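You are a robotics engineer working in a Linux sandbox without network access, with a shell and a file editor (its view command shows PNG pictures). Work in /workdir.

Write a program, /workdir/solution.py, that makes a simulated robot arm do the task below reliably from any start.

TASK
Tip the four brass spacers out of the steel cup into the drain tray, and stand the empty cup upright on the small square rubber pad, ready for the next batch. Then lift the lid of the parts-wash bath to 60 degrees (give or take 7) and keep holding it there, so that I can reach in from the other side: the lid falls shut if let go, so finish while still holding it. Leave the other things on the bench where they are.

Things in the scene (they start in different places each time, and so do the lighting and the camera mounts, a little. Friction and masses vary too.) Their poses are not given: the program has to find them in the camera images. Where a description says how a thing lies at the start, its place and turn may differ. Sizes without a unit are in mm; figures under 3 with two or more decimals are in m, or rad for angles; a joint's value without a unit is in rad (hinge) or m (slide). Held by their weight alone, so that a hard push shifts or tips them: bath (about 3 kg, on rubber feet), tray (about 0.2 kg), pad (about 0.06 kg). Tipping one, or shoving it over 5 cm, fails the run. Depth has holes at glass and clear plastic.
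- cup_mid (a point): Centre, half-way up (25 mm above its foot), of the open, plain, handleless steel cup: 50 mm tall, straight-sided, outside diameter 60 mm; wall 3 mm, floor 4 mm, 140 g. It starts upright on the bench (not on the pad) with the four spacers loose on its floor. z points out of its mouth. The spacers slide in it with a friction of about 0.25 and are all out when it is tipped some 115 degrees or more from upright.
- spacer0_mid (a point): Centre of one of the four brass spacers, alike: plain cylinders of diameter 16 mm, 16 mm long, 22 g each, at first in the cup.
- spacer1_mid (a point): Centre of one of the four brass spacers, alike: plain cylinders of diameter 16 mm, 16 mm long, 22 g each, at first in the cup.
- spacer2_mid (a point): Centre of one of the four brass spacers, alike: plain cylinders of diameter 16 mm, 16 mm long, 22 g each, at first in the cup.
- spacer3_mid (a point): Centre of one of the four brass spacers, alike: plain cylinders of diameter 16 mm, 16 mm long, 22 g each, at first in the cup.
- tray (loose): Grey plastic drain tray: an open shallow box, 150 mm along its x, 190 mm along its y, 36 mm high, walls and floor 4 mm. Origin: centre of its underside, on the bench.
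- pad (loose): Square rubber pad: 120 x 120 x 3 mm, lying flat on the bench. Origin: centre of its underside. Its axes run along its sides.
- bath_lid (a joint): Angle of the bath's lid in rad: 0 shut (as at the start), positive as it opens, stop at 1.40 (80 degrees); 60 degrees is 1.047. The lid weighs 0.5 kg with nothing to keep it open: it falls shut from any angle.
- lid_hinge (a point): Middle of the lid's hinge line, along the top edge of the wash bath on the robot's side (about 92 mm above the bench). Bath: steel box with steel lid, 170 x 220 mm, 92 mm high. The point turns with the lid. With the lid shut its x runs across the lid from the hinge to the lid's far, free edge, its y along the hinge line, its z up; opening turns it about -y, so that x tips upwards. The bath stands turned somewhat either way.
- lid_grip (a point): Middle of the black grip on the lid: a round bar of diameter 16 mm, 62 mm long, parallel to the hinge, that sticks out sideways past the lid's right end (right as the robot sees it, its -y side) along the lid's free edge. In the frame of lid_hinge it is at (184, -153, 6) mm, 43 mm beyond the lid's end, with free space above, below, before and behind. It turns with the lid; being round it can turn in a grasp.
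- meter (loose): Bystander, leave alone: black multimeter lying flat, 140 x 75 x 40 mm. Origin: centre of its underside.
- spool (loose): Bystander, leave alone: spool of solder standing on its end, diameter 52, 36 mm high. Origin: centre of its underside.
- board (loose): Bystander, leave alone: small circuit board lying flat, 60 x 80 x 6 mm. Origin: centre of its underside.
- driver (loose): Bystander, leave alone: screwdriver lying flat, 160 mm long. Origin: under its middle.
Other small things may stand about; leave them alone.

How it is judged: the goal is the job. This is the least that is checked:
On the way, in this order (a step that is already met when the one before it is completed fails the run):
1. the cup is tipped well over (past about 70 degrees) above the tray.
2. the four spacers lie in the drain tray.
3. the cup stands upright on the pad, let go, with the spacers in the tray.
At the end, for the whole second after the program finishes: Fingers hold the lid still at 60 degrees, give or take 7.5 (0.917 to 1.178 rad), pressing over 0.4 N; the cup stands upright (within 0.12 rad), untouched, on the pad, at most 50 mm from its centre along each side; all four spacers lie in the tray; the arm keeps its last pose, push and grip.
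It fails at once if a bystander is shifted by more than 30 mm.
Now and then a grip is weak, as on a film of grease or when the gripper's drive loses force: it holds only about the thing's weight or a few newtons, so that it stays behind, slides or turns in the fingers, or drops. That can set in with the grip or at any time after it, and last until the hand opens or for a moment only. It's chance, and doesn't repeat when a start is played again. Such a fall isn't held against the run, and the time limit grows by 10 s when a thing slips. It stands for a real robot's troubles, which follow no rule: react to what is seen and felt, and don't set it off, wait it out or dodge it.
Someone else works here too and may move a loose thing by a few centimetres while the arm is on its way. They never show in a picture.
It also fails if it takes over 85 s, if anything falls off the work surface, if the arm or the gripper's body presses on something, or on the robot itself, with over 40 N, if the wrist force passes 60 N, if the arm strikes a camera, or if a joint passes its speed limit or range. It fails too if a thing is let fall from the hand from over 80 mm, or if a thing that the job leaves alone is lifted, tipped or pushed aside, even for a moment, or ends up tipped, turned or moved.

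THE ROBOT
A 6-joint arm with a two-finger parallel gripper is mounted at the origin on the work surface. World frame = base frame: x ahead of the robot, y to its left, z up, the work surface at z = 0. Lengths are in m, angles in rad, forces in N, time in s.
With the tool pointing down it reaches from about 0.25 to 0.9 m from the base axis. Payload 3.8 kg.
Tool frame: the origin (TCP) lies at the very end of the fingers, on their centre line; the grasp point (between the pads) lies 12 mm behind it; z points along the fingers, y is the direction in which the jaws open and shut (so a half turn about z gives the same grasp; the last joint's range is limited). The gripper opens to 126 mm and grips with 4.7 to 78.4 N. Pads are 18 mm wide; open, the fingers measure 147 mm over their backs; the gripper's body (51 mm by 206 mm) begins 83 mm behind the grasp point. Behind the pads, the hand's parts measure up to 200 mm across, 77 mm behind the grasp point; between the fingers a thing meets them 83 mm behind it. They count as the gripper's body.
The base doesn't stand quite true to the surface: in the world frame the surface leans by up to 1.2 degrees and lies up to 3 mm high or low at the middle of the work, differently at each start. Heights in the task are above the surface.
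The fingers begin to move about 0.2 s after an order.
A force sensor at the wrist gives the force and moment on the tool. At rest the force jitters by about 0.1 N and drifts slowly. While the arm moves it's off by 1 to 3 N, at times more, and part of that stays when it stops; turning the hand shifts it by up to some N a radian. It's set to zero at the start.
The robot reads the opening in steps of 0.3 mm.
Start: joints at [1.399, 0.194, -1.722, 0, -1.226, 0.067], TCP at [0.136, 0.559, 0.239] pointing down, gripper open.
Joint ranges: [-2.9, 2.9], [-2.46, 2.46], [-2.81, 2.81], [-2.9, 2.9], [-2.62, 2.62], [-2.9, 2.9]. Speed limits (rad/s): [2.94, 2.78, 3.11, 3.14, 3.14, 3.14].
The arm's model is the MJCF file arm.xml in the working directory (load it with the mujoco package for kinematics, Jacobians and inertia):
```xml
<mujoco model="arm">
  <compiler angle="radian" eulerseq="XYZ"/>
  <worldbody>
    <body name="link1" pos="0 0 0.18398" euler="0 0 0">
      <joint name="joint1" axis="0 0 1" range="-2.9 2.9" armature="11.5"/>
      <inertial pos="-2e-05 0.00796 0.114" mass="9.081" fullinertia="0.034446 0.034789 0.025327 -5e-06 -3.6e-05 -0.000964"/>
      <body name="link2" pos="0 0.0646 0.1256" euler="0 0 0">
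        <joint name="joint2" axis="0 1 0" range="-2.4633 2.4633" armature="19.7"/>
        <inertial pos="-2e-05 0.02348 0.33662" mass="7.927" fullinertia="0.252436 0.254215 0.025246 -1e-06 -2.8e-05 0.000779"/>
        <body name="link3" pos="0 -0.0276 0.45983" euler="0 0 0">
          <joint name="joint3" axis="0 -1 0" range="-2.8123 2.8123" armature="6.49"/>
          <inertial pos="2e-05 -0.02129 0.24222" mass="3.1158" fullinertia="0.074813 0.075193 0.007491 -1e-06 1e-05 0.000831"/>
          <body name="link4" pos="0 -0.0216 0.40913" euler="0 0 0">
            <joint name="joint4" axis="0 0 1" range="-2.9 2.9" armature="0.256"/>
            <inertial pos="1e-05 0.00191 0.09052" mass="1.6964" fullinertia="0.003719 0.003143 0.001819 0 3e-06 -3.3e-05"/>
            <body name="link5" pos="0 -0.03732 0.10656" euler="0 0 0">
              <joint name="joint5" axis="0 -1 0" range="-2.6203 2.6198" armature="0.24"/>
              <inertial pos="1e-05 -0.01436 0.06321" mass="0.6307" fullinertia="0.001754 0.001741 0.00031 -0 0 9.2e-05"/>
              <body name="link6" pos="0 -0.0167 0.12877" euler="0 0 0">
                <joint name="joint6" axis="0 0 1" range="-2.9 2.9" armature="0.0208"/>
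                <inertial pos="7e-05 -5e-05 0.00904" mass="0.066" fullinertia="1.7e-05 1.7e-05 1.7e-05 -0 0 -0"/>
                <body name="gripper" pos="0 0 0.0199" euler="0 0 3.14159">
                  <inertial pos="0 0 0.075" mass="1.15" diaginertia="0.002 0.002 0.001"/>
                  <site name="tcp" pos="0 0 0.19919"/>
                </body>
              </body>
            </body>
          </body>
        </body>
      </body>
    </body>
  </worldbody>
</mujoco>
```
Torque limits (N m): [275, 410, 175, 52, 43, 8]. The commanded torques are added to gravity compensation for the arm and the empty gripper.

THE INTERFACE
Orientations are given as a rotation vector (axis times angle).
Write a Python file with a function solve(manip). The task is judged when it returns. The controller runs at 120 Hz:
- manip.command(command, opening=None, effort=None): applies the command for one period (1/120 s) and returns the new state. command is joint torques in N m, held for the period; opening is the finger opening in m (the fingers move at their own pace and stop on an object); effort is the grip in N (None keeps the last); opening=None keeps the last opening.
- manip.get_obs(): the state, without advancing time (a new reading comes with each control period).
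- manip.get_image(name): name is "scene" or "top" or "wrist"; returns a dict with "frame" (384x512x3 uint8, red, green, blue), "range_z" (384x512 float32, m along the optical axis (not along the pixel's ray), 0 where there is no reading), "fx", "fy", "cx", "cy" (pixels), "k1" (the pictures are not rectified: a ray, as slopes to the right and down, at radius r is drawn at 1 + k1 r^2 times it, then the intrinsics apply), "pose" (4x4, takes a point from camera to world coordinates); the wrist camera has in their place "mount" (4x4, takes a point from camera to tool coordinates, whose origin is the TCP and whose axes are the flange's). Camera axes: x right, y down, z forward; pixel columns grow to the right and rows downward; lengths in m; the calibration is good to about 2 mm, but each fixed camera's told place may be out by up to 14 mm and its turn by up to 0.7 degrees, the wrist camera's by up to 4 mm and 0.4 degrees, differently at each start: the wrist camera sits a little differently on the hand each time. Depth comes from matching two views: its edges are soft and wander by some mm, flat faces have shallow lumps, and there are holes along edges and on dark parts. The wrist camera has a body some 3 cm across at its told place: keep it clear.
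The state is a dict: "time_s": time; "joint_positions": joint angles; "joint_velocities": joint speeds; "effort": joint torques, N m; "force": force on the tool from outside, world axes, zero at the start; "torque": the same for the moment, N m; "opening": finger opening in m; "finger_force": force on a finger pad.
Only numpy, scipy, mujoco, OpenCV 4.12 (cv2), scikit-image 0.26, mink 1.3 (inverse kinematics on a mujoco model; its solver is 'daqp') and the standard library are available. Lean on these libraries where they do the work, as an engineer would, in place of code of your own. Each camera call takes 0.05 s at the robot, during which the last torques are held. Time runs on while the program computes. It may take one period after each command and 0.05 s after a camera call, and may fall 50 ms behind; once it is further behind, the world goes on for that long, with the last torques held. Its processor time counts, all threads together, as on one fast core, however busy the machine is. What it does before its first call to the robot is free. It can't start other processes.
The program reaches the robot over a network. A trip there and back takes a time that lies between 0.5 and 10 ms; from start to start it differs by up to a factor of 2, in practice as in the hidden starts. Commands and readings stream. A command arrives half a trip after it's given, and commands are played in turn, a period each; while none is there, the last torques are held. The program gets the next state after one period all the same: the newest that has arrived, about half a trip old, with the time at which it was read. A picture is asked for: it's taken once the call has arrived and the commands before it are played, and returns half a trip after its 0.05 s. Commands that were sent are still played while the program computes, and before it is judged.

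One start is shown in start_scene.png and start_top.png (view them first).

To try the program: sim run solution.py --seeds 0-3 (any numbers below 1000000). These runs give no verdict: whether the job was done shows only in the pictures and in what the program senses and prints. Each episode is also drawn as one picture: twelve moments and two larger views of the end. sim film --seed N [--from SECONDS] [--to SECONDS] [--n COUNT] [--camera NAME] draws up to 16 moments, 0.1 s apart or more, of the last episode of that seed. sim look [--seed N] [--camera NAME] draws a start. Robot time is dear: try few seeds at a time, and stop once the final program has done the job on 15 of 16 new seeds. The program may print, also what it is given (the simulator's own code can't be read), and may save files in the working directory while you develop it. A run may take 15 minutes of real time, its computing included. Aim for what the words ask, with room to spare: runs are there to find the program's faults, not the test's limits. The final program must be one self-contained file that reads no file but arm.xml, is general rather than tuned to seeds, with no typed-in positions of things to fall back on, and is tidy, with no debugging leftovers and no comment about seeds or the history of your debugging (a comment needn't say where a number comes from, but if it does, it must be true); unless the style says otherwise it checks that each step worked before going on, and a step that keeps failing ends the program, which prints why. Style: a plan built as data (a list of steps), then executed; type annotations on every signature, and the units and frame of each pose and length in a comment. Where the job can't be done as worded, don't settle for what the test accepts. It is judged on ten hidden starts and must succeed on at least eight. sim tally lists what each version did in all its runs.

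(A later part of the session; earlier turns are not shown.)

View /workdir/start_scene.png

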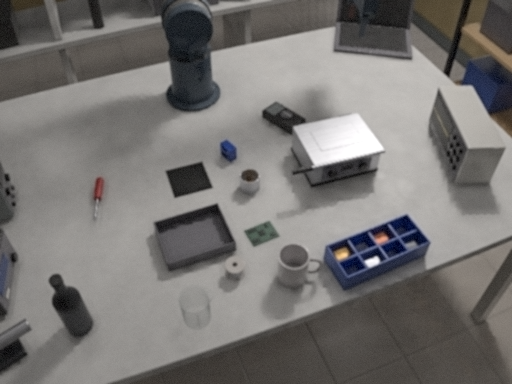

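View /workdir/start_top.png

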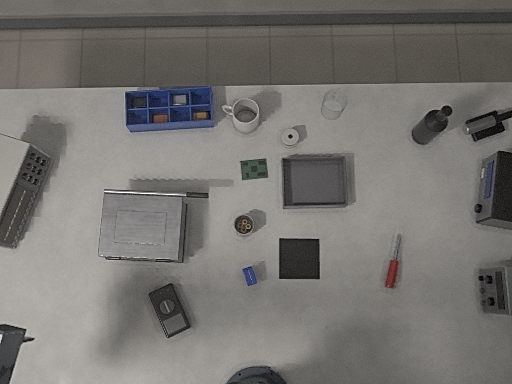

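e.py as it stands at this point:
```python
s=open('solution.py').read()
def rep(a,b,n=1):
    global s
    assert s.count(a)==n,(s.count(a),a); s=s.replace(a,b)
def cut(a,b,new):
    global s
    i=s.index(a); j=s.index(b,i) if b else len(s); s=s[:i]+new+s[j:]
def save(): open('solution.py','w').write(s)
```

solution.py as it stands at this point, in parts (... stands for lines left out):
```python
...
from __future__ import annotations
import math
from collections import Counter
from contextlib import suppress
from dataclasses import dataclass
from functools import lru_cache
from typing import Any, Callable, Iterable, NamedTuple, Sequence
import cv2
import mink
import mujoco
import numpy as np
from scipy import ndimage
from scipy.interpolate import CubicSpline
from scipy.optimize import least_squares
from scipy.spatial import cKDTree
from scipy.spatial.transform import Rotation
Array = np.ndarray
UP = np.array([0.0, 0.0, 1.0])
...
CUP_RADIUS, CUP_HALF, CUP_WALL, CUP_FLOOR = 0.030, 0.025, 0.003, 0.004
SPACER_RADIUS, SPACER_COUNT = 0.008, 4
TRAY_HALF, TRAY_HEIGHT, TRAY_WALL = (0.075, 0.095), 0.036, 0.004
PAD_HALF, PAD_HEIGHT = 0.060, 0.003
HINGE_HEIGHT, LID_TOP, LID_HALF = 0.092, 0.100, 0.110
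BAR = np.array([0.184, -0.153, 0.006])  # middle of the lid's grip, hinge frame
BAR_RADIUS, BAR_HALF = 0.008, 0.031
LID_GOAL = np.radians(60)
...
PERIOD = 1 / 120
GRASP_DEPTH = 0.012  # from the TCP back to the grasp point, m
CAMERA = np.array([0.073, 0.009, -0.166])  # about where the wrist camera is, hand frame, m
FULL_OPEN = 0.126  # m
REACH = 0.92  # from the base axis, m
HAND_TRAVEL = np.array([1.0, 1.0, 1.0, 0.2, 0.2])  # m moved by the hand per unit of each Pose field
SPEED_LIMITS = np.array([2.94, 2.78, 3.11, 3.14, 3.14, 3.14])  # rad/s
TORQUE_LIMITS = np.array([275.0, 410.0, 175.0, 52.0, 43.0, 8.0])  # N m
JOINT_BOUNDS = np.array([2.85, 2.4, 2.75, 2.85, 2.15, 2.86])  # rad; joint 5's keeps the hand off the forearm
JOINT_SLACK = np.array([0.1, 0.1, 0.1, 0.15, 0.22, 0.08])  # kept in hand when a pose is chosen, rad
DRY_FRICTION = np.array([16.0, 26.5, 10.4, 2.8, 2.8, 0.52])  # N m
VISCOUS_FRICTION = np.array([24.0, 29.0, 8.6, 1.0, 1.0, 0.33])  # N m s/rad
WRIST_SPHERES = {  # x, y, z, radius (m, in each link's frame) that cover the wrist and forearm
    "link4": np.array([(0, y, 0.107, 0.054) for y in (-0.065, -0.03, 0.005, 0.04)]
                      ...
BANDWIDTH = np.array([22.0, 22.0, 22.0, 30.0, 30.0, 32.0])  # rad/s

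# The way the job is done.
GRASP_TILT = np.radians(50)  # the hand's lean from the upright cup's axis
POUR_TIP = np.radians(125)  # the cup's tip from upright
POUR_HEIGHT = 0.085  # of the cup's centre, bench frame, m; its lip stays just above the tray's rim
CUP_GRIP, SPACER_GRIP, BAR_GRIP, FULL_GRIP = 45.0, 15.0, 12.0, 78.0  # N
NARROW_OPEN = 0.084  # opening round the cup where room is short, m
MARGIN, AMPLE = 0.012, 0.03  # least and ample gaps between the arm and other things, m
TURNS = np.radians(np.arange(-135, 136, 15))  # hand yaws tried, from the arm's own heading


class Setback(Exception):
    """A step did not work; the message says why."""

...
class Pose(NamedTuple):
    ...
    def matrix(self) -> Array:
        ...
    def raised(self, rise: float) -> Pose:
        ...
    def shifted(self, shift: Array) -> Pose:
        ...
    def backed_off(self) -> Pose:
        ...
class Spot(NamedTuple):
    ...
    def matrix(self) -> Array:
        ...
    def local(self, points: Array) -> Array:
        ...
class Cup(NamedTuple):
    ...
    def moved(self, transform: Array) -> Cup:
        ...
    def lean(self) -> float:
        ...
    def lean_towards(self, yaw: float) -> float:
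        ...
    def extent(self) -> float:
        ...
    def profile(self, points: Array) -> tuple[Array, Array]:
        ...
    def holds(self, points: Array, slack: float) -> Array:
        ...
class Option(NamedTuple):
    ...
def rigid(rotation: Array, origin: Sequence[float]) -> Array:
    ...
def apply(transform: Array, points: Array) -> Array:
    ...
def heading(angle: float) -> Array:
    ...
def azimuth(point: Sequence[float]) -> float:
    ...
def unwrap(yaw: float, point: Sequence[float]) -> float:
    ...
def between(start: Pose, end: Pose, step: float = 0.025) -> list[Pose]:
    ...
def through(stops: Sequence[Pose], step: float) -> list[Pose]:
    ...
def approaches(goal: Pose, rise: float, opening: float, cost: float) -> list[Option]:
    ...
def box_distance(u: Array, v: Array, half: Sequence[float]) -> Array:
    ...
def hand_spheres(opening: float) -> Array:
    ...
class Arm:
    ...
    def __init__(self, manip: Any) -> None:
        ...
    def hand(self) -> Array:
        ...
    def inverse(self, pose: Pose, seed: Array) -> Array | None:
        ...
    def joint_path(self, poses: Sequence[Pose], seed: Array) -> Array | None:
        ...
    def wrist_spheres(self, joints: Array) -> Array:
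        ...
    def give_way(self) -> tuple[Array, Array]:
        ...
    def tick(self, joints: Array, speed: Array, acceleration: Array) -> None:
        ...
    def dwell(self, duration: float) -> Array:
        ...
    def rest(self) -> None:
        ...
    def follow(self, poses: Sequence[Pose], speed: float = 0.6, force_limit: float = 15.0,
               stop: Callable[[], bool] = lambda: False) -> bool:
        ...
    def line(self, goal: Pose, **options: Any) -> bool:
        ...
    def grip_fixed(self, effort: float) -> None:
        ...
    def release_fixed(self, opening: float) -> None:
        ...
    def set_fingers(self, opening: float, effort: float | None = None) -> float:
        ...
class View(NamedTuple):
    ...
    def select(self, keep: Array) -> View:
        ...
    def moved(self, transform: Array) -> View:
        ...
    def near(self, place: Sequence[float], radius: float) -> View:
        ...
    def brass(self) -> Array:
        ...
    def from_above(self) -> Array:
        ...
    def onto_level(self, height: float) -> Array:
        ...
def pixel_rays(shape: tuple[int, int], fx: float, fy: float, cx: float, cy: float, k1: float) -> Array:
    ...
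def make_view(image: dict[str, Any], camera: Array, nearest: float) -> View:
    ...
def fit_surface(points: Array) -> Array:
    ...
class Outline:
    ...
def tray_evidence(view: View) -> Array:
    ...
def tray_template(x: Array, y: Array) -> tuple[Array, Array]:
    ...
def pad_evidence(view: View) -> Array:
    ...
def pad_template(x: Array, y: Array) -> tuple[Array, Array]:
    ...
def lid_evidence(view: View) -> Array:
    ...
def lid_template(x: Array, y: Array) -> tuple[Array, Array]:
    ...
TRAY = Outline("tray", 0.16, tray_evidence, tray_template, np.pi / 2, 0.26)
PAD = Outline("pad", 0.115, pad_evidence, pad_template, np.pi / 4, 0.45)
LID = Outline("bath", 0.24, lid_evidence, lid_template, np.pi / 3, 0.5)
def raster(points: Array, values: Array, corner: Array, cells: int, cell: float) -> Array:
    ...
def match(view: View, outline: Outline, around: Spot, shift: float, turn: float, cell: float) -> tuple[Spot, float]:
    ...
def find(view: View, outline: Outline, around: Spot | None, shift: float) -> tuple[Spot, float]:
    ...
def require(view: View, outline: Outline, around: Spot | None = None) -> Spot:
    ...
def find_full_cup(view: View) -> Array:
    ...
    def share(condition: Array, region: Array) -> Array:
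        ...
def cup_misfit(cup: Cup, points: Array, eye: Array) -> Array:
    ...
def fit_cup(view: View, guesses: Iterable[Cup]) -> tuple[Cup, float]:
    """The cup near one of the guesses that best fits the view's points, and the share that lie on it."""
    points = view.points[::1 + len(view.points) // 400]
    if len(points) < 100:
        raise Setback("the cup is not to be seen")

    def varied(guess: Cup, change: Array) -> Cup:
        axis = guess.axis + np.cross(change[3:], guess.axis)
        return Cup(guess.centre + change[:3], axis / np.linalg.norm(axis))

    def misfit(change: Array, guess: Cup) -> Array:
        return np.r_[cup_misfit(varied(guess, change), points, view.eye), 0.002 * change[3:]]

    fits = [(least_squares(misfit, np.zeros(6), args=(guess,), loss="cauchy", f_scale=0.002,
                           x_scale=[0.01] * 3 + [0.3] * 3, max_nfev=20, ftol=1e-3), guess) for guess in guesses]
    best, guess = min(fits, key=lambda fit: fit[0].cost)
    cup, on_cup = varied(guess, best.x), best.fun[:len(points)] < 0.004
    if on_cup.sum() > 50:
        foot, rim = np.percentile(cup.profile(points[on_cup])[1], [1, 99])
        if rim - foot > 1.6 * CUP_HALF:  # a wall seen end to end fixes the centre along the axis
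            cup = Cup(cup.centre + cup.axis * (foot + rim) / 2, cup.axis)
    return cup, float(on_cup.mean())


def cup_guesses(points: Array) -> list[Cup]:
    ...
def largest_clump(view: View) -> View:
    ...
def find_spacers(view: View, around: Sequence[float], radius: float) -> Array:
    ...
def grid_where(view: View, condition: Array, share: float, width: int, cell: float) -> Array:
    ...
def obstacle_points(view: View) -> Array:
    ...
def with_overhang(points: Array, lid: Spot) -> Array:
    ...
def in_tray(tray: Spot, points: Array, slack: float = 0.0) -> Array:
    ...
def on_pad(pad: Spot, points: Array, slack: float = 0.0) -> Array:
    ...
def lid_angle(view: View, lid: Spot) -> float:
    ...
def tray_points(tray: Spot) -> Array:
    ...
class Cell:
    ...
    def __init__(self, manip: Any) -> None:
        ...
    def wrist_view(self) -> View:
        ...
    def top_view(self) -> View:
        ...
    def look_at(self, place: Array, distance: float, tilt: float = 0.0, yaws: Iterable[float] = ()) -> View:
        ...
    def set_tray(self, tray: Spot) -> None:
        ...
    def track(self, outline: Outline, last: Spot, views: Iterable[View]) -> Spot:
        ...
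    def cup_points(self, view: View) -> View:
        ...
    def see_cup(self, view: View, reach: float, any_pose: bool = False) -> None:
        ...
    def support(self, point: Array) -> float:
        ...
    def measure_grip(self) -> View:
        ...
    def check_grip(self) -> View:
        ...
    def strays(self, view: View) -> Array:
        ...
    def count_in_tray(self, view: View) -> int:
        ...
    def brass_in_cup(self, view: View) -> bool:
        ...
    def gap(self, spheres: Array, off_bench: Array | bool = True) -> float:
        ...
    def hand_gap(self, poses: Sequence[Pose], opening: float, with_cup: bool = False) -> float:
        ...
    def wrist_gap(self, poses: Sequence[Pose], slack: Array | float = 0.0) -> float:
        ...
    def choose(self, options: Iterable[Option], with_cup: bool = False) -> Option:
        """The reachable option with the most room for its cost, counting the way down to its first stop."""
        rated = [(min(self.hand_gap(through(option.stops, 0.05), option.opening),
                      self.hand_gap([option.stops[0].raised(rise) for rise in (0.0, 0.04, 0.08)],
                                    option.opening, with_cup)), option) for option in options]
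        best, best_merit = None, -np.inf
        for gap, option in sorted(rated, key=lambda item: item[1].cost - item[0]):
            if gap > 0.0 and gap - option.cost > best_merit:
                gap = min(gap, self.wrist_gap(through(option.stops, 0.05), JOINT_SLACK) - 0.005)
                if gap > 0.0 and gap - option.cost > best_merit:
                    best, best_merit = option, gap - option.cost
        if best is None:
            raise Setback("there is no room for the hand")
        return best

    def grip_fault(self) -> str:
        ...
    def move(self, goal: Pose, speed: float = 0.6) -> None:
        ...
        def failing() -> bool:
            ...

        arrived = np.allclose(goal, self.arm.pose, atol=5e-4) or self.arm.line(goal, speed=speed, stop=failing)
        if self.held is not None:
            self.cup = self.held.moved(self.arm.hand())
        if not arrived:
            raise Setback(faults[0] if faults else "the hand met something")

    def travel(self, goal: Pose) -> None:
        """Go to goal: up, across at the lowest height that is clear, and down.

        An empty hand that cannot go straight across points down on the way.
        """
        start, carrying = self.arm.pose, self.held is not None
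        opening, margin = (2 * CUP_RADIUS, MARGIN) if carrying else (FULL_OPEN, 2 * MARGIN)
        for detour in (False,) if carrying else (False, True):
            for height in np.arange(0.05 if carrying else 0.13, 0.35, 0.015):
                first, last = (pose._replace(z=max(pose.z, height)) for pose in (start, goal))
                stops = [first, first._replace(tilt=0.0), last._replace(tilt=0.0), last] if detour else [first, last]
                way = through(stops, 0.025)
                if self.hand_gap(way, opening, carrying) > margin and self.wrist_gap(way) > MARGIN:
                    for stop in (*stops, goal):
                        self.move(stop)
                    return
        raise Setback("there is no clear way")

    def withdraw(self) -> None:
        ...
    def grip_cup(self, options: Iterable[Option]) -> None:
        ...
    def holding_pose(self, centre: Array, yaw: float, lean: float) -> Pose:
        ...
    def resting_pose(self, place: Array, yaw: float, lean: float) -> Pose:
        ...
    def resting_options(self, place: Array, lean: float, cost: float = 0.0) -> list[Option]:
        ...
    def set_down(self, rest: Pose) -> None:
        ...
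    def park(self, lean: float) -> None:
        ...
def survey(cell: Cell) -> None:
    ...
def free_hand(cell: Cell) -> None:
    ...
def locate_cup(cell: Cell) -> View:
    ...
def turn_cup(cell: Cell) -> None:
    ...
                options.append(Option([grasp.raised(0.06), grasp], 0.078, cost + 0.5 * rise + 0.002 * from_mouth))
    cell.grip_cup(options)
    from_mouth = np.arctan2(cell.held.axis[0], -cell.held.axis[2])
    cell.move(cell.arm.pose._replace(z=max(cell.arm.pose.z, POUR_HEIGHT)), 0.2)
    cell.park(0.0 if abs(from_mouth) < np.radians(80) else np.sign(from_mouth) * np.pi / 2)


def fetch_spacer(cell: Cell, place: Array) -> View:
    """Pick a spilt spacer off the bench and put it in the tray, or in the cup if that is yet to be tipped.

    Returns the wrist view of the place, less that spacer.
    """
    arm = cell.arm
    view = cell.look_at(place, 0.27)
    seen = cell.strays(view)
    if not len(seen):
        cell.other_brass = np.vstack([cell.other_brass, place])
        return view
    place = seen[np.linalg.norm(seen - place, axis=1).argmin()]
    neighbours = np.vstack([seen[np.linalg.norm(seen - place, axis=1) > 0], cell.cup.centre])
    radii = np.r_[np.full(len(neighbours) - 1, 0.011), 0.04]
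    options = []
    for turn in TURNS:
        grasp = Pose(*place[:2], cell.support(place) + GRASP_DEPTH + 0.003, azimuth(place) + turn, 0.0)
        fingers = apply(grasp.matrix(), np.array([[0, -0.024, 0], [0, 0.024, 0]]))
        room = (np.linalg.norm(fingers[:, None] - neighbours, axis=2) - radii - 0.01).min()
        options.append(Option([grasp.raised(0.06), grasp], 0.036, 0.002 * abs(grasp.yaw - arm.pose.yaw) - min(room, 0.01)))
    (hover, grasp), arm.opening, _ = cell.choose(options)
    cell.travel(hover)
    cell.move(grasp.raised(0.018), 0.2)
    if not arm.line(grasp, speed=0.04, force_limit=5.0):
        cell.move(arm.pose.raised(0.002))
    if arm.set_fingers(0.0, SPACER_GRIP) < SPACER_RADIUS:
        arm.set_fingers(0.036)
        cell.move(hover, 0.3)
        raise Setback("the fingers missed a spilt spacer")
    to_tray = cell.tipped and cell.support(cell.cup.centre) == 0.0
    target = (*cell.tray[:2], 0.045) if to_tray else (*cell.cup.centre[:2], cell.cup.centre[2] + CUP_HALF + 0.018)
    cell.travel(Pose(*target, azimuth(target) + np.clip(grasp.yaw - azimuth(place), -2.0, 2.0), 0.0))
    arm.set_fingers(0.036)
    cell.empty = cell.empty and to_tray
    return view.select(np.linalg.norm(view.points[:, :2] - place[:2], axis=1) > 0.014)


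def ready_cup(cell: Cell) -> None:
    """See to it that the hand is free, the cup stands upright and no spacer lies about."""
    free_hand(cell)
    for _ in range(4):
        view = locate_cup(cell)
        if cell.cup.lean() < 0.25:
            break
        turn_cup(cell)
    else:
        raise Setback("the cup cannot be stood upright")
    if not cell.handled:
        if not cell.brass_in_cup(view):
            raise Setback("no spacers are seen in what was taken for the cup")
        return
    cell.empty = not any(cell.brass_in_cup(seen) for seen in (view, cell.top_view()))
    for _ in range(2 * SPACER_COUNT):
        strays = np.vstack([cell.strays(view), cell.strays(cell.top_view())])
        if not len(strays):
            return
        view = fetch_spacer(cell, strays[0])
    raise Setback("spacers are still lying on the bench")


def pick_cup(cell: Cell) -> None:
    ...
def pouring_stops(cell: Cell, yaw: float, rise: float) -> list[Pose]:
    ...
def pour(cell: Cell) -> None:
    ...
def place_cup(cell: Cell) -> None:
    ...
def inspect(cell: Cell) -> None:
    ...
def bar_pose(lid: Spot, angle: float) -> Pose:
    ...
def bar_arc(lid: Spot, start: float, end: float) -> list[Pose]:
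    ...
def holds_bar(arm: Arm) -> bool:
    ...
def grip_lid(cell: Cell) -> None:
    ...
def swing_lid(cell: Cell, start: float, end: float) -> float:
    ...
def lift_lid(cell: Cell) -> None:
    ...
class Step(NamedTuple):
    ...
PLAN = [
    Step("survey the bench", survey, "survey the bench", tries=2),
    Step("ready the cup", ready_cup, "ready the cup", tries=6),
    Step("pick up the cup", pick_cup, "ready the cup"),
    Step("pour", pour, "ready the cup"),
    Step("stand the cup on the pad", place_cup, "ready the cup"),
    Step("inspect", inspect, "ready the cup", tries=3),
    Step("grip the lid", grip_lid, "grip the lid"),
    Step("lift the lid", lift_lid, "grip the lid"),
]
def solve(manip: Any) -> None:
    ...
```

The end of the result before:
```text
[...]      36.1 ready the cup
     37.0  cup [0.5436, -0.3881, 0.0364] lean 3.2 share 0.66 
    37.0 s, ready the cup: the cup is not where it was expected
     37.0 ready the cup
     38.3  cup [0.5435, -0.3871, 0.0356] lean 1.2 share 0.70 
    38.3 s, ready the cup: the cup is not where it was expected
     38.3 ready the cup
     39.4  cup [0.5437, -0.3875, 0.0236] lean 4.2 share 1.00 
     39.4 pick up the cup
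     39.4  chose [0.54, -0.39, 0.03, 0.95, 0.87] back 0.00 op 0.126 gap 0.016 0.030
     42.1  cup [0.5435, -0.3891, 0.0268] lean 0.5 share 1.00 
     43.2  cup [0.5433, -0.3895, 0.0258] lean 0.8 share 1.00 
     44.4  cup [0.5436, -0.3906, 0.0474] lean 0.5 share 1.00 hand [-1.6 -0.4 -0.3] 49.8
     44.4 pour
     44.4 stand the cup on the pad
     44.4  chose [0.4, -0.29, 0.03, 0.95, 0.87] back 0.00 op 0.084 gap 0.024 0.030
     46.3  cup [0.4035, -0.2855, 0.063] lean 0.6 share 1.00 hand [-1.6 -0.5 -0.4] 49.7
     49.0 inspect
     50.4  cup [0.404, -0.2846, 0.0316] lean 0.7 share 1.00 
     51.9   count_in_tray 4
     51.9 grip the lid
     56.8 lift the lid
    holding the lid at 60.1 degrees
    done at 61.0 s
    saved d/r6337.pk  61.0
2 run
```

```bash
cd /workdir; python - <<'E'
from e import *
cut("def fetch_spacer","def ready_cup",'''def fetch_spacer(cell: Cell, strays: Array) -> View:
    """Put the first of the spilt spacers in the tray, or in the cup if that is still to be tipped or is on the pad.

    Returns the wrist view of the place where it lay, less that spacer.
    """
    arm, place = cell.arm, strays[0]
    others = strays[np.linalg.norm(strays - place, axis=1) > 0.012]
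    neighbours = np.vstack([others, cell.cup.centre])
    radii = np.r_[np.full(len(others), 0.011), 0.04]
    options = []
    for turn in TURNS:
        grasp = Pose(*place[:2], cell.support(place) + GRASP_DEPTH + 0.003, azimuth(place) + turn, 0.0)
        fingers = apply(grasp.matrix(), np.array([[0, -0.024, 0], [0, 0.024, 0]]))
        room = (np.linalg.norm(fingers[:, None] - neighbours, axis=2) - radii - 0.01).min()
        cost = 0.003 * abs(grasp.yaw - arm.pose.yaw) - min(room, 0.01)
        options.append(Option([grasp._replace(z=SPACER_HEIGHT), grasp], SPACER_OPEN, cost))
    (hover, grasp), arm.opening, _ = cell.choose(options)
    cell.travel(hover, SPACER_HEIGHT if arm.pose.tilt == 0.0 else None)
    view = cell.wrist_view()
    seen = cell.strays(view.near(place, 0.03))
    if not len(seen):
        cell.other_brass = np.vstack([cell.other_brass, place])
        return view
    place = seen[np.linalg.norm(seen - place, axis=1).argmin()]
    grasp = grasp._replace(x=place[0], y=place[1])
    cell.move(grasp.raised(0.018), 0.2)
    if not arm.line(grasp, speed=0.05, force_limit=5.0):
        cell.move(arm.pose.raised(0.002))
    if arm.set_fingers(0.0, SPACER_GRIP) < SPACER_RADIUS:
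        raise Setback("the fingers missed a spilt spacer")
    to_tray = cell.tipped and cell.support(cell.cup.centre) == 0.0
    target = (*cell.tray[:2], 0.055) if to_tray else (*cell.cup.centre[:2], cell.cup.centre[2] + CUP_HALF + 0.018)
    cell.travel(Pose(*target, azimuth(target) + grasp.yaw - azimuth(place), 0.0), SPACER_HEIGHT)
    arm.set_fingers(SPACER_OPEN)
    cell.empty = cell.empty and to_tray
    return view.select(np.linalg.norm(view.points[:, :2] - place[:2], axis=1) > 0.014)


''')
rep("fetch_spacer(cell, strays[0])","fetch_spacer(cell, strays)")
rep("NARROW_OPEN = 0.084  # opening round the cup where room is short, m\n","NARROW_OPEN, SPACER_OPEN = 0.084, 0.036  # openings round the cup where room is short, and round a spacer, m\nTRAVEL_HEIGHT, SPACER_HEIGHT = 0.13, 0.08  # least grasp-point heights, empty or fetching spacers; bench frame, m\n")
rep('''    def travel(self, goal: Pose) -> None:
        """Go to goal: up, across at the lowest height that is clear, and down.
''','''    def travel(self, goal: Pose, lowest: float | None = None) -> None:
        """Go to goal: up, across at the first clear height from lowest (m, bench frame) upwards, and down.
''')
rep("(FULL_OPEN, 2 * MARGIN)\n","(FULL_OPEN, 2 * MARGIN)\n        lowest = lowest or (2 * CUP_HALF if carrying else TRAVEL_HEIGHT)\n")
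rep("np.arange(0.05 if carrying else 0.13, 0.35, 0.015)","np.arange(lowest, 0.35, 0.015)")
cut("        best, best_merit = None","        if best is None",'''
        def merit(gap: float, option: Option) -> float:
            return gap - 3 * max(0.008 - gap, 0.0) - option.cost if gap > 0.0 else -np.inf

        best, best_merit = None, -np.inf
        for gap, option in sorted(rated, key=lambda item: -merit(*item)):
            if merit(gap, option) > best_merit:
                gap = min(gap, self.wrist_gap(through(option.stops, 0.05), JOINT_SLACK) - 0.005)
                if merit(gap, option) > best_merit:
                    best, best_merit = option, merit(gap, option)
''')
rep("    return cup, float(on_cup.mean())","    return cup, float(on_cup.sum() / max(cup.holds(points, 0.008).sum(), 0.6 * len(points)))")
rep("and the share that lie on it.","and the share of those near that lie on it.")
save()
E
sed -n '1,/^def survey/p' solution.py; awk 'length>120{print FILENAME": "FNR": "length}' solution.py
```

```text
"""Pour the spacers into the tray, stand the cup on the pad, and hold the bath's lid open.

Lengths are in m, angles in rad, forces in N, times in s. Frames:
  world  the robot's base frame.
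  bench  the world frame tipped and shifted so that the work surface is z = 0.
  hand   the tool's axes, with the origin at the grasp point between the pads.
"""
from __future__ import annotations

import math
from collections import Counter
from contextlib import suppress
from dataclasses import dataclass
from functools import lru_cache
from typing import Any, Callable, Iterable, NamedTuple, Sequence

import cv2
import mink
import mujoco
import numpy as np
from scipy import ndimage
from scipy.interpolate import CubicSpline
from scipy.optimize import least_squares
from scipy.spatial import cKDTree
from scipy.spatial.transform import Rotation

Array = np.ndarray
UP = np.array([0.0, 0.0, 1.0])

# The things (m, each in its own frame).
CUP_RADIUS, CUP_HALF, CUP_WALL, CUP_FLOOR = 0.030, 0.025, 0.003, 0.004
SPACER_RADIUS, SPACER_COUNT = 0.008, 4
TRAY_HALF, TRAY_HEIGHT, TRAY_WALL = (0.075, 0.095), 0.036, 0.004
PAD_HALF, PAD_HEIGHT = 0.060, 0.003
HINGE_HEIGHT, LID_TOP, LID_HALF = 0.092, 0.100, 0.110
BAR = np.array([0.184, -0.153, 0.006])  # middle of the lid's grip, hinge frame
BAR_RADIUS, BAR_HALF = 0.008, 0.031
LID_GOAL = np.radians(60)

# The robot.
PERIOD = 1 / 120
GRASP_DEPTH = 0.012  # from the TCP back to the grasp point, m
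CAMERA = np.array([0.073, 0.009, -0.166])  # about where the wrist camera is, hand frame, m
FULL_OPEN = 0.126  # m
REACH = 0.92  # from the base axis, m
HAND_TRAVEL = np.array([1.0, 1.0, 1.0, 0.2, 0.2])  # m moved by the hand per unit of each Pose field
SPEED_LIMITS = np.array([2.94, 2.78, 3.11, 3.14, 3.14, 3.14])  # rad/s
TORQUE_LIMITS = np.array([275.0, 410.0, 175.0, 52.0, 43.0, 8.0])  # N m
JOINT_BOUNDS = np.array([2.85, 2.4, 2.75, 2.85, 2.15, 2.86])  # rad; joint 5's keeps the hand off the forearm
JOINT_SLACK = np.array([0.1, 0.1, 0.1, 0.15, 0.22, 0.08])  # kept in hand when a pose is chosen, rad
DRY_FRICTION = np.array([16.0, 26.5, 10.4, 2.8, 2.8, 0.52])  # N m
VISCOUS_FRICTION = np.array([24.0, 29.0, 8.6, 1.0, 1.0, 0.33])  # N m s/rad
WRIST_SPHERES = {  # x, y, z, radius (m, in each link's frame) that cover the wrist and forearm
    "link4": np.array([(0, y, 0.107, 0.054) for y in (-0.065, -0.03, 0.005, 0.04)]
                      + [(0, 0, z, 0.05) for z in (0.05, 0.0, -0.05, -0.1)]),
    "link5": np.array([(0, -0.017, z, 0.045) for z in (0.06, 0.11)]),
}
BANDWIDTH = np.array([22.0, 22.0, 22.0, 30.0, 30.0, 32.0])  # rad/s

# The way the job is done.
GRASP_TILT = np.radians(50)  # the hand's lean from the upright cup's axis
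POUR_TIP = np.radians(125)  # the cup's tip from upright
POUR_HEIGHT = 0.085  # of the cup's centre, bench frame, m; its lip stays just above the tray's rim
CUP_GRIP, SPACER_GRIP, BAR_GRIP, FULL_GRIP = 45.0, 15.0, 12.0, 78.0  # N
NARROW_OPEN, SPACER_OPEN = 0.084, 0.036  # openings round the cup where room is short, and round a spacer, m
TRAVEL_HEIGHT, SPACER_HEIGHT = 0.13, 0.08  # least grasp-point heights, empty or fetching spacers; bench frame, m
MARGIN, AMPLE = 0.012, 0.03  # least and ample gaps between the arm and other things, m
TURNS = np.radians(np.arange(-135, 136, 15))  # hand yaws tried, from the arm's own heading


class Setback(Exception):
    """A step did not work; the message says why."""


# ---------------------------------------------------------------- geometry

class Pose(NamedTuple):
    """A pose of the hand with its jaw axis level, bench frame."""
    x: float  # grasp point, m
    y: float
    z: float
    yaw: float  # heading of the camera's side of the hand, rad
    tilt: float  # lean of the hand towards that heading, rad; 0 points straight down

    def matrix(self) -> Array:
        """4x4, hand frame to bench frame."""
        turn = Rotation.from_euler("ZYX", [self.yaw, self.tilt, np.pi]).as_matrix()
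        return rigid(turn, self[:3])

    def raised(self, rise: float) -> Pose:
        return self._replace(z=self.z + rise)

    def shifted(self, shift: Array) -> Pose:
        return Pose(*(self[:3] + shift), *self[3:])

    def backed_off(self) -> Pose:
        """Drawn back the way the hand leans, by a little more than the cup's width, and only just raised."""
        return self.raised(0.02).shifted(0.075 * np.sign(self.tilt) * heading(self.yaw))


class Spot(NamedTuple):
    """Where a thing stands on the bench, bench frame."""
    x: float  # m
    y: float
    yaw: float  # rad

    def matrix(self) -> Array:
        """4x4, the thing's frame (origin on the surface) to bench frame."""
        return rigid(Rotation.from_euler("z", self.yaw).as_matrix(), (self.x, self.y, 0.0))

    def local(self, points: Array) -> Array:
        """Bench-frame points in the thing's frame, m."""
        return apply(np.linalg.inv(self.matrix()), points)


class Cup(NamedTuple):
    """The cup's pose, in the bench frame unless said otherwise."""
    centre: Array  # m
    axis: Array  # unit vector out of its mouth

    def moved(self, transform: Array) -> Cup:
        return Cup(apply(transform, self.centre), transform[:3, :3] @ self.axis)

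    def lean(self) -> float:
        """Angle from upright, rad."""
        return float(np.arccos(np.clip(self.axis[2], -1, 1)))

    def lean_towards(self, yaw: float) -> float:
        """Signed angle from upright (rad) in the vertical plane with heading yaw."""
        return float(np.arctan2(self.axis @ heading(yaw), self.axis[2]))

    def extent(self) -> float:
        """How far it reaches below its centre, m."""
        return CUP_HALF * abs(self.axis[2]) + CUP_RADIUS * float(np.hypot(*self.axis[:2]))

    def profile(self, points: Array) -> tuple[Array, Array]:
        """Distance of points from the axis, and along it from the centre, m."""
        offset = points - self.centre
        along = offset @ self.axis
        return np.linalg.norm(offset - along[..., None] * self.axis, axis=-1), along

    def holds(self, points: Array, slack: float) -> Array:
        """Which points lie within the cup's outline grown by slack (m)."""
        radial, along = self.profile(points)
        return (radial < CUP_RADIUS + slack) & (np.abs(along) < CUP_HALF + slack)


class Option(NamedTuple):
    """One way of doing something with the hand."""
    stops: Sequence[Pose]
    opening: float  # of the fingers, m
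    cost: float  # as the gap to other things that one would give up to avoid it, m


def rigid(rotation: Array, origin: Sequence[float]) -> Array:
    transform = np.eye(4)
    transform[:3, :3], transform[:3, 3] = rotation, origin
    return transform


def apply(transform: Array, points: Array) -> Array:
    return points @ transform[:3, :3].T + transform[:3, 3]


def heading(angle: float) -> Array:
    return np.array([np.cos(angle), np.sin(angle), 0.0])


def azimuth(point: Sequence[float]) -> float:
    return float(np.arctan2(point[1], point[0]))


def unwrap(yaw: float, point: Sequence[float]) -> float:
    """The same yaw, within half a turn of the arm's heading when it is at point."""
    return azimuth(point) + (yaw - azimuth(point) + np.pi) % (2 * np.pi) - np.pi


def between(start: Pose, end: Pose, step: float = 0.025) -> list[Pose]:
    """Poses on the straight way from start to end, about step (m of hand travel) apart."""
    length = np.linalg.norm((np.array(end) - start) * HAND_TRAVEL)
    return [Pose(*row) for row in np.linspace(start, end, 3 + int(length / step))]


def through(stops: Sequence[Pose], step: float) -> list[Pose]:
    """Poses about step (m) apart on straight ways from stop to stop."""
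    return [stops[0]] + [pose for a, b in zip(stops, stops[1:]) for pose in between(a, b, step)[1:]]


def approaches(goal: Pose, rise: float, opening: float, cost: float) -> list[Option]:
    """(hover, goal) options: straight down from rise (m) above, or in from the side under an overhang."""
    return [Option([goal.raised(rise), goal], opening, cost), Option([goal.backed_off(), goal], opening, cost + 0.012)]


def box_distance(u: Array, v: Array, half: Sequence[float]) -> Array:
    """How far (m) points lie outside a centred rectangle; negative inside."""
    return np.maximum(np.abs(u) - half[0], np.abs(v) - half[1])


@lru_cache
def hand_spheres(opening: float) -> Array:
    """Rows of x, y, z, radius (hand frame, m) that cover fingers, body and camera."""
    fingers = [(x, side * (opening / 2 + out), z, radius) for side in (-1, 1)
               for x, out, z, radius in [(-0.004, 0.005, 0.007, 0.006), (0.004, 0.005, 0.007, 0.006),
                                         (0, 0.004, -0.008, 0.009), (0, 0.006, -0.024, 0.011),
                                         (0, 0.012, -0.045, 0.016), (0, 0.018, -0.066, 0.019)]]
    body = [(x, y, z, 0.010) for x in (-0.018, 0.018) for y in np.linspace(-0.096, 0.096, 9)
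            for z in (-0.088, -0.120, -0.152)]
    back = [(0, y, -0.178, 0.026) for y in np.linspace(-0.08, 0.08, 5)]
    return np.array(fingers + body + back + [(*CAMERA, 0.024), (0.04, 0, -0.175, 0.024)])


# ---------------------------------------------------------------- the arm

class Arm:
    """Torque control, inverse kinematics and the gripper."""

    def __init__(self, manip: Any) -> None:
        self.manip = manip
        self.model = mujoco.MjModel.from_xml_path("arm.xml")
        self.model.opt.gravity[:] = 0.0  # the robot compensates for gravity itself
        self.data = mujoco.MjData(self.model)
        self.solver = mink.Configuration(self.model)
        self.task = mink.FrameTask("tcp", "site", position_cost=1.0, orientation_cost=0.3, lm_damping=0.01)
        self.bench = np.eye(4)  # bench frame to world frame
        self.opening, self.effort = FULL_OPEN, CUP_GRIP  # as ordered; m, N
        self.integral = np.zeros(6)  # rad s
        self.free_force: Array | None = None  # wrist force (N) just before a fixed thing was gripped
        self.given = np.zeros(3)  # how far the hand has yielded to that thing, world frame, m
        self.state = manip.get_obs()
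        self.joints = np.array(self.state["joint_positions"])  # as ordered, rad
        hand = self.hand()
        self.pose = Pose(*hand[:3, 3], azimuth(hand[:3, 0]), 0.0)  # as ordered

    def hand(self) -> Array:
        """4x4, hand frame to bench frame, as measured."""
        self.data.qpos[:] = self.state["joint_positions"]
        mujoco.mj_kinematics(self.model, self.data)
        rotation = self.data.site_xmat[0].reshape(3, 3)
        return np.linalg.inv(self.bench) @ rigid(rotation, self.data.site_xpos[0] - GRASP_DEPTH * rotation[:, 2])

    def inverse(self, pose: Pose, seed: Array) -> Array | None:
        """Joint angles for pose near seed, or None if it is out of reach."""
        tcp = self.bench @ pose.matrix() @ rigid(np.eye(3), GRASP_DEPTH * UP)
        self.task.set_target(mink.SE3.from_matrix(tcp))
        self.solver.update(seed)
        for _ in range(15):
            step = mink.solve_ik(self.solver, [self.task], 1.0, "daqp", damping=1e-7, limits=[])
            self.solver.integrate_inplace(step, 1.0)
            if np.abs(step).max() < 5e-3:
                joints = self.solver.q.copy()
                return joints if np.all(np.abs(joints) < JOINT_BOUNDS) else None
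        return None

    def joint_path(self, poses: Sequence[Pose], seed: Array) -> Array | None:
        """Joint angles along close poses, or None if out of reach or through a singularity."""
        path = []
        for pose in poses:
            joints = self.inverse(pose, seed)
            if joints is None or (path and np.abs(joints - seed).max() > 0.9):
                return None
            path.append(seed := joints)
        return np.array(path)

    def wrist_spheres(self, joints: Array) -> Array:
        """Rows of x, y, z, radius (bench frame, m) that cover the wrist at these joint angles."""
        self.data.qpos[:] = joints
        mujoco.mj_kinematics(self.model, self.data)
        rows = []
        for name, spheres in WRIST_SPHERES.items():
            link = self.data.body(name)
            frame = np.linalg.inv(self.bench) @ rigid(link.xmat.reshape(3, 3), link.xpos)
            rows.append(np.c_[apply(frame, spheres[:, :3]), spheres[:, 3]])
        return np.vstack(rows)

    def give_way(self) -> tuple[Array, Array]:
        """Joint offsets (rad) and speeds (rad/s) by which the hand yields while it grips a fixed thing."""
        if self.free_force is None:
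            return np.zeros(6), np.zeros(6)
        push = self.state["force"] - self.free_force
        rate = 7e-4 * (push - np.clip(push, -3.0, 3.0))
        self.given = np.clip(self.given + rate * PERIOD, -0.02, 0.02)
        jacobian = np.zeros((6, 6))
        mujoco.mj_jacSite(self.model, self.data, jacobian[:3], jacobian[3:], 0)
        per_metre = np.linalg.inv(jacobian)[:, :3]
        return per_metre @ self.given, per_metre @ rate

    def tick(self, joints: Array, speed: Array, acceleration: Array) -> None:
        """One period of computed-torque control, with the joints' friction fed forward."""
        data = self.data
        offset, drift = self.give_way()
        speed = speed + drift
        data.qpos[:], data.qvel[:] = self.state["joint_positions"], speed
        error = joints + offset - data.qpos
        self.integral = np.clip(self.integral + error * PERIOD, -2e-3, 2e-3)
        data.qacc[:] = (acceleration + BANDWIDTH ** 2 * (error + 4.0 * self.integral)
                        + 1.4 * BANDWIDTH * (speed - self.state["joint_velocities"]))
        mujoco.mj_inverse(self.model, data)
        torque = (data.qfrc_inverse + VISCOUS_FRICTION * speed
                  + 0.9 * DRY_FRICTION * np.tanh((speed + 2.0 * error) / 0.01))
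        self.joints = joints
        self.state = self.manip.command(np.clip(torque, -0.8 * TORQUE_LIMITS, 0.8 * TORQUE_LIMITS),
                                        self.opening, self.effort)

    def dwell(self, duration: float) -> Array:
        """Stand still; returns the mean wrist force of the later half (world axes, N)."""
        forces = []
        for _ in range(round(duration / PERIOD)):
            self.tick(self.joints, np.zeros(6), np.zeros(6))
            forces.append(self.state["force"])
        return np.mean(forces[len(forces) // 2:], axis=0)

    def rest(self) -> None:
        """Leave the arm to its gravity compensation and joint friction, before a pause."""
        self.integral = np.zeros(6)
        self.state = self.manip.command(np.zeros(6), self.opening, self.effort)

    def follow(self, poses: Sequence[Pose], speed: float = 0.6, force_limit: float = 15.0,
               stop: Callable[[], bool] = lambda: False) -> bool:
        """Move smoothly through close poses, the hand at up to speed (m/s).

        Brakes and returns False when the wrist force grows by force_limit (N) or stop() holds.
        """
        path = self.joint_path(poses, self.joints)
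        if path is None:
< truncated lines 325-724 >
... = self.manip.get_image("wrist")
        self.arm.state = self.manip.get_obs()
        hand = self.arm.hand()
        view = make_view(image, hand @ rigid(np.eye(3), GRASP_DEPTH * UP) @ image["mount"], 0.1)
        x, y, z = apply(np.linalg.inv(hand), view.points).T
        finger = (np.abs(x) < 0.018) & (z < 0.02) & (np.abs(y) > self.arm.state["opening"] / 2 - 0.008)
        return view.select(~finger & (z > -0.045))

    def top_view(self) -> View:
        return make_view(self.manip.get_image("top"), self.top_camera, 0.0)

    def look_at(self, place: Array, distance: float, tilt: float = 0.0, yaws: Iterable[float] = ()) -> View:
        """Aim the wrist camera at a point from distance (m), with the hand at tilt and at one of yaws."""
        options = []
        for yaw in list(yaws) or azimuth(place) + TURNS[1::2]:
            pose = Pose(0.0, 0.0, 0.0, unwrap(yaw, place), tilt)
            aim = apply(pose.matrix(), CAMERA + distance * np.array([-0.1, 0.0, 1.0]))
            options.append(Option([Pose(*(place - aim), *pose[3:])], FULL_OPEN,
                                  0.003 * abs(pose.yaw - self.arm.pose.yaw) + 0.002 * abs(pose.yaw - azimuth(place))))
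        self.travel(self.choose(options).stops[0])
        return self.wrist_view()

    def set_tray(self, tray: Spot) -> None:
        self.tray = tray
        self.obstacles = cKDTree(np.vstack([self.clutter, tray_points(tray)]))

    def track(self, outline: Outline, last: Spot, views: Iterable[View]) -> Spot:
        """Where a loose thing is now, from the view that shows it best; where it was if none shows it."""
        found = [find(view.select(~self.cup.holds(view.points, 0.015)), outline, last, 0.056) for view in views]
        return max([(last, outline.least), *found], key=lambda item: item[1] - 2.0 * math.dist(item[0][:2], last[:2]))[0]

    def cup_points(self, view: View) -> View:
        """The part of a view that may be the cup: solid, off the bench, and no other known thing."""
        view = view.select(view.solid & (view.points[:, 2] > 0.01) & ~view.brass())
        return view.select(self.obstacles.query(view.points, distance_upper_bound=0.012)[0] > 0.009)

    def see_cup(self, view: View, reach: float, any_pose: bool = False) -> None:
        """Find the free cup within reach (m) of where it was, posed as it was unless any_pose."""
        view = largest_clump(self.cup_points(view.near(self.cup.centre, reach + CUP_RADIUS)))
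        guesses = [self.cup]
        if len(view.points):
            others = cup_guesses(view.points)
            guesses += others if any_pose else [Cup(np.r_[others[0].centre[:2], self.cup.centre[2]], self.cup.axis)]
        cup, share = fit_cup(view, guesses)
        rest = cup.extent() + self.support(cup.centre)
        if share < 0.75 or cup.centre[2] < rest - 0.012:
            raise Setback("the cup is not where it was expected")
        propped = np.percentile(view.points[cup.holds(view.points, 0.004), 2], 99) - cup.extent()
        self.cup = Cup(np.r_[cup.centre[:2], propped if propped > rest + 0.006 else rest], cup.axis)

    def support(self, point: Array) -> float:
        """Height (m) of the surface under a point: the tray's floor, the pad or the bench."""
        return TRAY_WALL * in_tray(self.tray, point[None])[0] or PAD_HEIGHT * on_pad(self.pad, point[None])[0]

    def measure_grip(self) -> View:
        """Measure the held cup's pose; returns the view that showed it."""
        view, hand = self.wrist_view(), self.arm.hand()
        expected = self.held.moved(hand)
        near = self.cup_points(view.select(np.linalg.norm(view.points - expected.centre, axis=1) < 0.065))
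        cup, share = fit_cup(near, [expected])
        if share < 0.85:
            turned = [Cup(expected.centre, Rotation.from_rotvec(angle * hand[:3, 1]).apply(expected.axis))
                      for angle in np.radians([-120, -80, -40, 0, 40, 80, 120])]
            cup, share = fit_cup(near, turned)
        if share < 0.6:
            raise Setback("the cup is not seen in the hand")
        self.cup, self.held = cup, cup.moved(np.linalg.inv(hand))
        return view

    def check_grip(self) -> View:
        """Make sure that the cup has not slid or turned much since it was last measured."""
        before = self.held
        view = self.measure_grip()
        if np.linalg.norm(self.held.centre - before.centre) > 0.009 or self.held.axis @ before.axis < np.cos(0.17):
            raise Setback("the cup moved in the fingers")
        return view

    def strays(self, view: View) -> Array:
        """Centres of spacers that are neither in the tray nor in the cup."""
        spacers = find_spacers(view.select(~self.cup.holds(view.points, 0.006)), (0.0, 0.0), REACH)
        free = (self.obstacles.query(spacers)[0] > 0.005) & (cKDTree(self.other_brass).query(spacers)[0] > 0.035)
        return spacers[free & ~in_tray(self.tray, spacers, 0.004) & ~self.cup.holds(spacers, 0.004)]

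    def count_in_tray(self, view: View) -> int:
        spacers = find_spacers(view, self.tray, 0.13)
        return int(np.sum(in_tray(self.tray, spacers) & ~self.cup.holds(spacers, 0.0)))

    def brass_in_cup(self, view: View) -> bool:
        """Whether the view shows a spacer inside the cup."""
        inside = view.select(self.cup.holds(view.points, -0.001))
        return bool(inside.brass().sum() > 0.03 * len(inside.points) + 3)

    # ---- moving

    def gap(self, spheres: Array, off_bench: Array | bool = True) -> float:
        """The least gap (m, up to AMPLE) from spheres (x, y, z, radius) to things, and to the bench where asked."""
        distance = self.obstacles.query(spheres[..., :3], distance_upper_bound=0.09)[0]
        distance = np.where(off_bench, np.minimum(distance, spheres[..., 2]), distance)
        return min(AMPLE, float((distance - spheres[..., 3]).min()))

    def hand_gap(self, poses: Sequence[Pose], opening: float, with_cup: bool = False) -> float:
        spheres = hand_spheres(round(opening, 3))
        if with_cup:
            spheres = np.vstack([spheres, [0, 0, 0, np.hypot(CUP_RADIUS, CUP_HALF)]])
        placed = np.array([np.c_[apply(pose.matrix(), spheres[:, :3]), spheres[:, 3]] for pose in poses])
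        return self.gap(placed, spheres[:, 2] < -0.04)

    def wrist_gap(self, poses: Sequence[Pose], slack: Array | float = 0.0) -> float:
        """The wrist's least gap (m) along poses; -inf unless the arm can follow them with slack (rad) to spare."""
        lead = between(self.arm.pose, poses[0], 0.06)[:-1]
        path = self.arm.joint_path([*lead, *poses], self.arm.joints)
        if path is None or np.any(np.abs(path[len(lead):]) > JOINT_BOUNDS - slack):
            return -np.inf
        return self.gap(np.array([self.arm.wrist_spheres(joints) for joints in path[len(lead):]]))

    def choose(self, options: Iterable[Option], with_cup: bool = False) -> Option:
        """The reachable option with the most room for its cost, counting the way down to its first stop."""
        rated = [(min(self.hand_gap(through(option.stops, 0.05), option.opening),
                      self.hand_gap([option.stops[0].raised(rise) for rise in (0.0, 0.04, 0.08)],
                                    option.opening, with_cup)), option) for option in options]

        def merit(gap: float, option: Option) -> float:
            return gap - 3 * max(0.008 - gap, 0.0) - option.cost if gap > 0.0 else -np.inf

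        best, best_merit = None, -np.inf
        for gap, option in sorted(rated, key=lambda item: -merit(*item)):
            if merit(gap, option) > best_merit:
                gap = min(gap, self.wrist_gap(through(option.stops, 0.05), JOINT_SLACK) - 0.005)
                if merit(gap, option) > best_merit:
                    best, best_merit = option, merit(gap, option)
        if best is None:
            raise Setback("there is no room for the hand")
        return best

    def grip_fault(self) -> str:
        """What the fingers feel to be wrong with their grip on the cup; empty if nothing."""
        if self.held is None:
            return ""
        if abs(self.arm.state["opening"] - 2 * CUP_RADIUS) > 0.009:
            return "the cup slipped out of the fingers"
        return "the grip went weak" if self.firm and self.arm.state["finger_force"] < 0.8 * CUP_GRIP else ""

    def move(self, goal: Pose, speed: float = 0.6) -> None:
        """Move straight to goal, expecting to touch nothing and to keep the cup if it is held."""
        faults = []

        def failing() -> bool:
            if fault := self.grip_fault():
                faults.append(fault)
                self.arm.effort = FULL_GRIP
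            return bool(fault)

        arrived = np.allclose(goal, self.arm.pose, atol=5e-4) or self.arm.line(goal, speed=speed, stop=failing)
        if self.held is not None:
            self.cup = self.held.moved(self.arm.hand())
        if not arrived:
            raise Setback(faults[0] if faults else "the hand met something")

    def travel(self, goal: Pose, lowest: float | None = None) -> None:
        """Go to goal: up, across at the first clear height from lowest (m, bench frame) upwards, and down.

        An empty hand that cannot go straight across points down on the way.
        """
        start, carrying = self.arm.pose, self.held is not None
        opening, margin = (2 * CUP_RADIUS, MARGIN) if carrying else (FULL_OPEN, 2 * MARGIN)
        lowest = lowest or (2 * CUP_HALF if carrying else TRAVEL_HEIGHT)
        for detour in (False,) if carrying else (False, True):
            for height in np.arange(lowest, 0.35, 0.015):
                first, last = (pose._replace(z=max(pose.z, height)) for pose in (start, goal))
                stops = [first, first._replace(tilt=0.0), last._replace(tilt=0.0), last] if detour else [first, last]
                way = through(stops, 0.025)
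                if self.hand_gap(way, opening, carrying) > margin and self.wrist_gap(way) > MARGIN:
                    for stop in (*stops, goal):
                        self.move(stop)
                    return
        raise Setback("there is no clear way")

    def withdraw(self) -> None:
        """Rise clear of the bench, backing out first if something overhangs the hand."""
        pose, opening = self.arm.pose, self.arm.opening
        above, aside = (self.hand_gap(between(start.raised(0.025), start.raised(0.07)), opening)
                        for start in (pose, pose.backed_off()))
        if above < min(aside, MARGIN):
            self.move(pose.backed_off(), 0.25)
        self.move(self.arm.pose._replace(z=pose.z + 0.07), 0.25)

    # ---- handling the cup

    def grip_cup(self, options: Iterable[Option]) -> None:
        """Close in on the cup by the best of (hover, grasp) options, looking as it goes; grip and lift."""
        arm = self.arm
        (hover, grasp), arm.opening, _ = self.choose(options, with_cup=True)
        self.travel(hover)
        self.set_tray(self.track(TRAY, self.tray, [self.top_view()]))
        for reach in (0.06, 0.035):
            before = self.cup.centre
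            self.see_cup(self.wrist_view(), reach)
            shift = self.cup.centre - before
            hover, grasp = hover.shifted(shift), grasp.shifted(shift)
            if self.hand_gap(between(hover, grasp), arm.opening) < -0.002:
                raise Setback("the way to the cup is no longer clear")
            if np.linalg.norm(shift) > 0.003:
                self.move(arm.pose.shifted(shift), 0.15)
            if np.linalg.norm(np.subtract(grasp, arm.pose)) > 0.002:
                self.move(grasp, 0.13)
        if abs(arm.set_fingers(0.0, CUP_GRIP) - 2 * CUP_RADIUS) > 0.005:
            raise Setback("the fingers did not close on the cup")
        self.held, self.firm, self.handled = self.cup.moved(np.linalg.inv(arm.hand())), True, True
        self.move(grasp.raised(0.02), 0.12)
        self.check_grip()
        self.move(hover._replace(z=arm.pose.z), 0.2)

    def holding_pose(self, centre: Array, yaw: float, lean: float) -> Pose:
        """The hand pose that puts the held cup's centre there, leaning by lean (rad) towards yaw."""
        tilt = lean - np.arctan2(self.held.axis[0], -self.held.axis[2])
        pose = Pose(0.0, 0.0, 0.0, yaw, (tilt + np.pi) % (2 * np.pi) - np.pi)
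        return Pose(*(centre - pose.matrix()[:3, :3] @ (self.held.centre * [1, 0, 1])), *pose[3:])

    def resting_pose(self, place: Array, yaw: float, lean: float) -> Pose:
        """The hand pose with the held cup resting on place, as near to lean as the hand can tilt."""
        tilt = self.holding_pose(place, yaw, lean).tilt
        lean += np.clip(tilt, -1.0, 0.95) - tilt
        cup = Cup(place, np.array([np.sin(lean), 0.0, np.cos(lean)]))
        return self.holding_pose(place + cup.extent() * UP, yaw, lean)

    def resting_options(self, place: Array, lean: float, cost: float = 0.0) -> list[Option]:
        """(hover, rest) options for putting the held cup down on place; a lying cup points past the base."""
        turns = TURNS if lean == 0.0 else np.radians([-110, -90, -70, 70, 90, 110])
        poses = [self.resting_pose(place, azimuth(place) + turn, lean) for turn in turns]
        return [option for pose in poses
                for option in approaches(pose, 0.035, NARROW_OPEN, cost + 0.005 * abs(pose.yaw - self.arm.pose.yaw))]

    def set_down(self, rest: Pose) -> None:
        """Lower the cup to rest until it is felt to stand, let go and withdraw."""
        arm = self.arm
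        self.firm = False
        self.move(rest._replace(z=min(arm.pose.z, rest.z + 0.008)), 0.12)
        arm.line(rest.raised(-0.008), speed=0.02, force_limit=4.0, stop=lambda: bool(self.grip_fault()))
        self.cup, self.held = self.held.moved(arm.hand()), None
        arm.set_fingers(NARROW_OPEN)
        self.withdraw()

    def park(self, lean: float) -> None:
        """Put the held cup down on the nearest bare bench, leaning by lean (rad) towards the hand's yaw."""
        places = self.bare[~in_tray(self.tray, self.bare, 0.06) & ~on_pad(self.pad, self.bare, 0.04)]
        places = places[cKDTree(self.strays(self.top_view())).query(places)[0] > 0.06]
        options = []
        for _ in range(4):
            if len(places):
                distance = np.linalg.norm(places[:, :2] - self.cup.centre[:2], axis=1)
                place = places[distance.argmin()]
                options += self.resting_options(place, lean, 0.08 * distance.min())
                places = places[np.linalg.norm(places - place, axis=1) > 0.06]
        hover, rest = self.choose(options, with_cup=True).stops
        place = self.held.moved(rest.matrix()).centre * [1, 1, 0]
        self.travel(hover)
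        self.measure_grip()
        self.set_down(self.resting_pose(place, rest.yaw, lean))


# ---------------------------------------------------------------- the steps

def survey(cell: Cell) -> None:
solution.py: 753: 121
solution.py: 1067: 123
solution.py: 1249: 121
```

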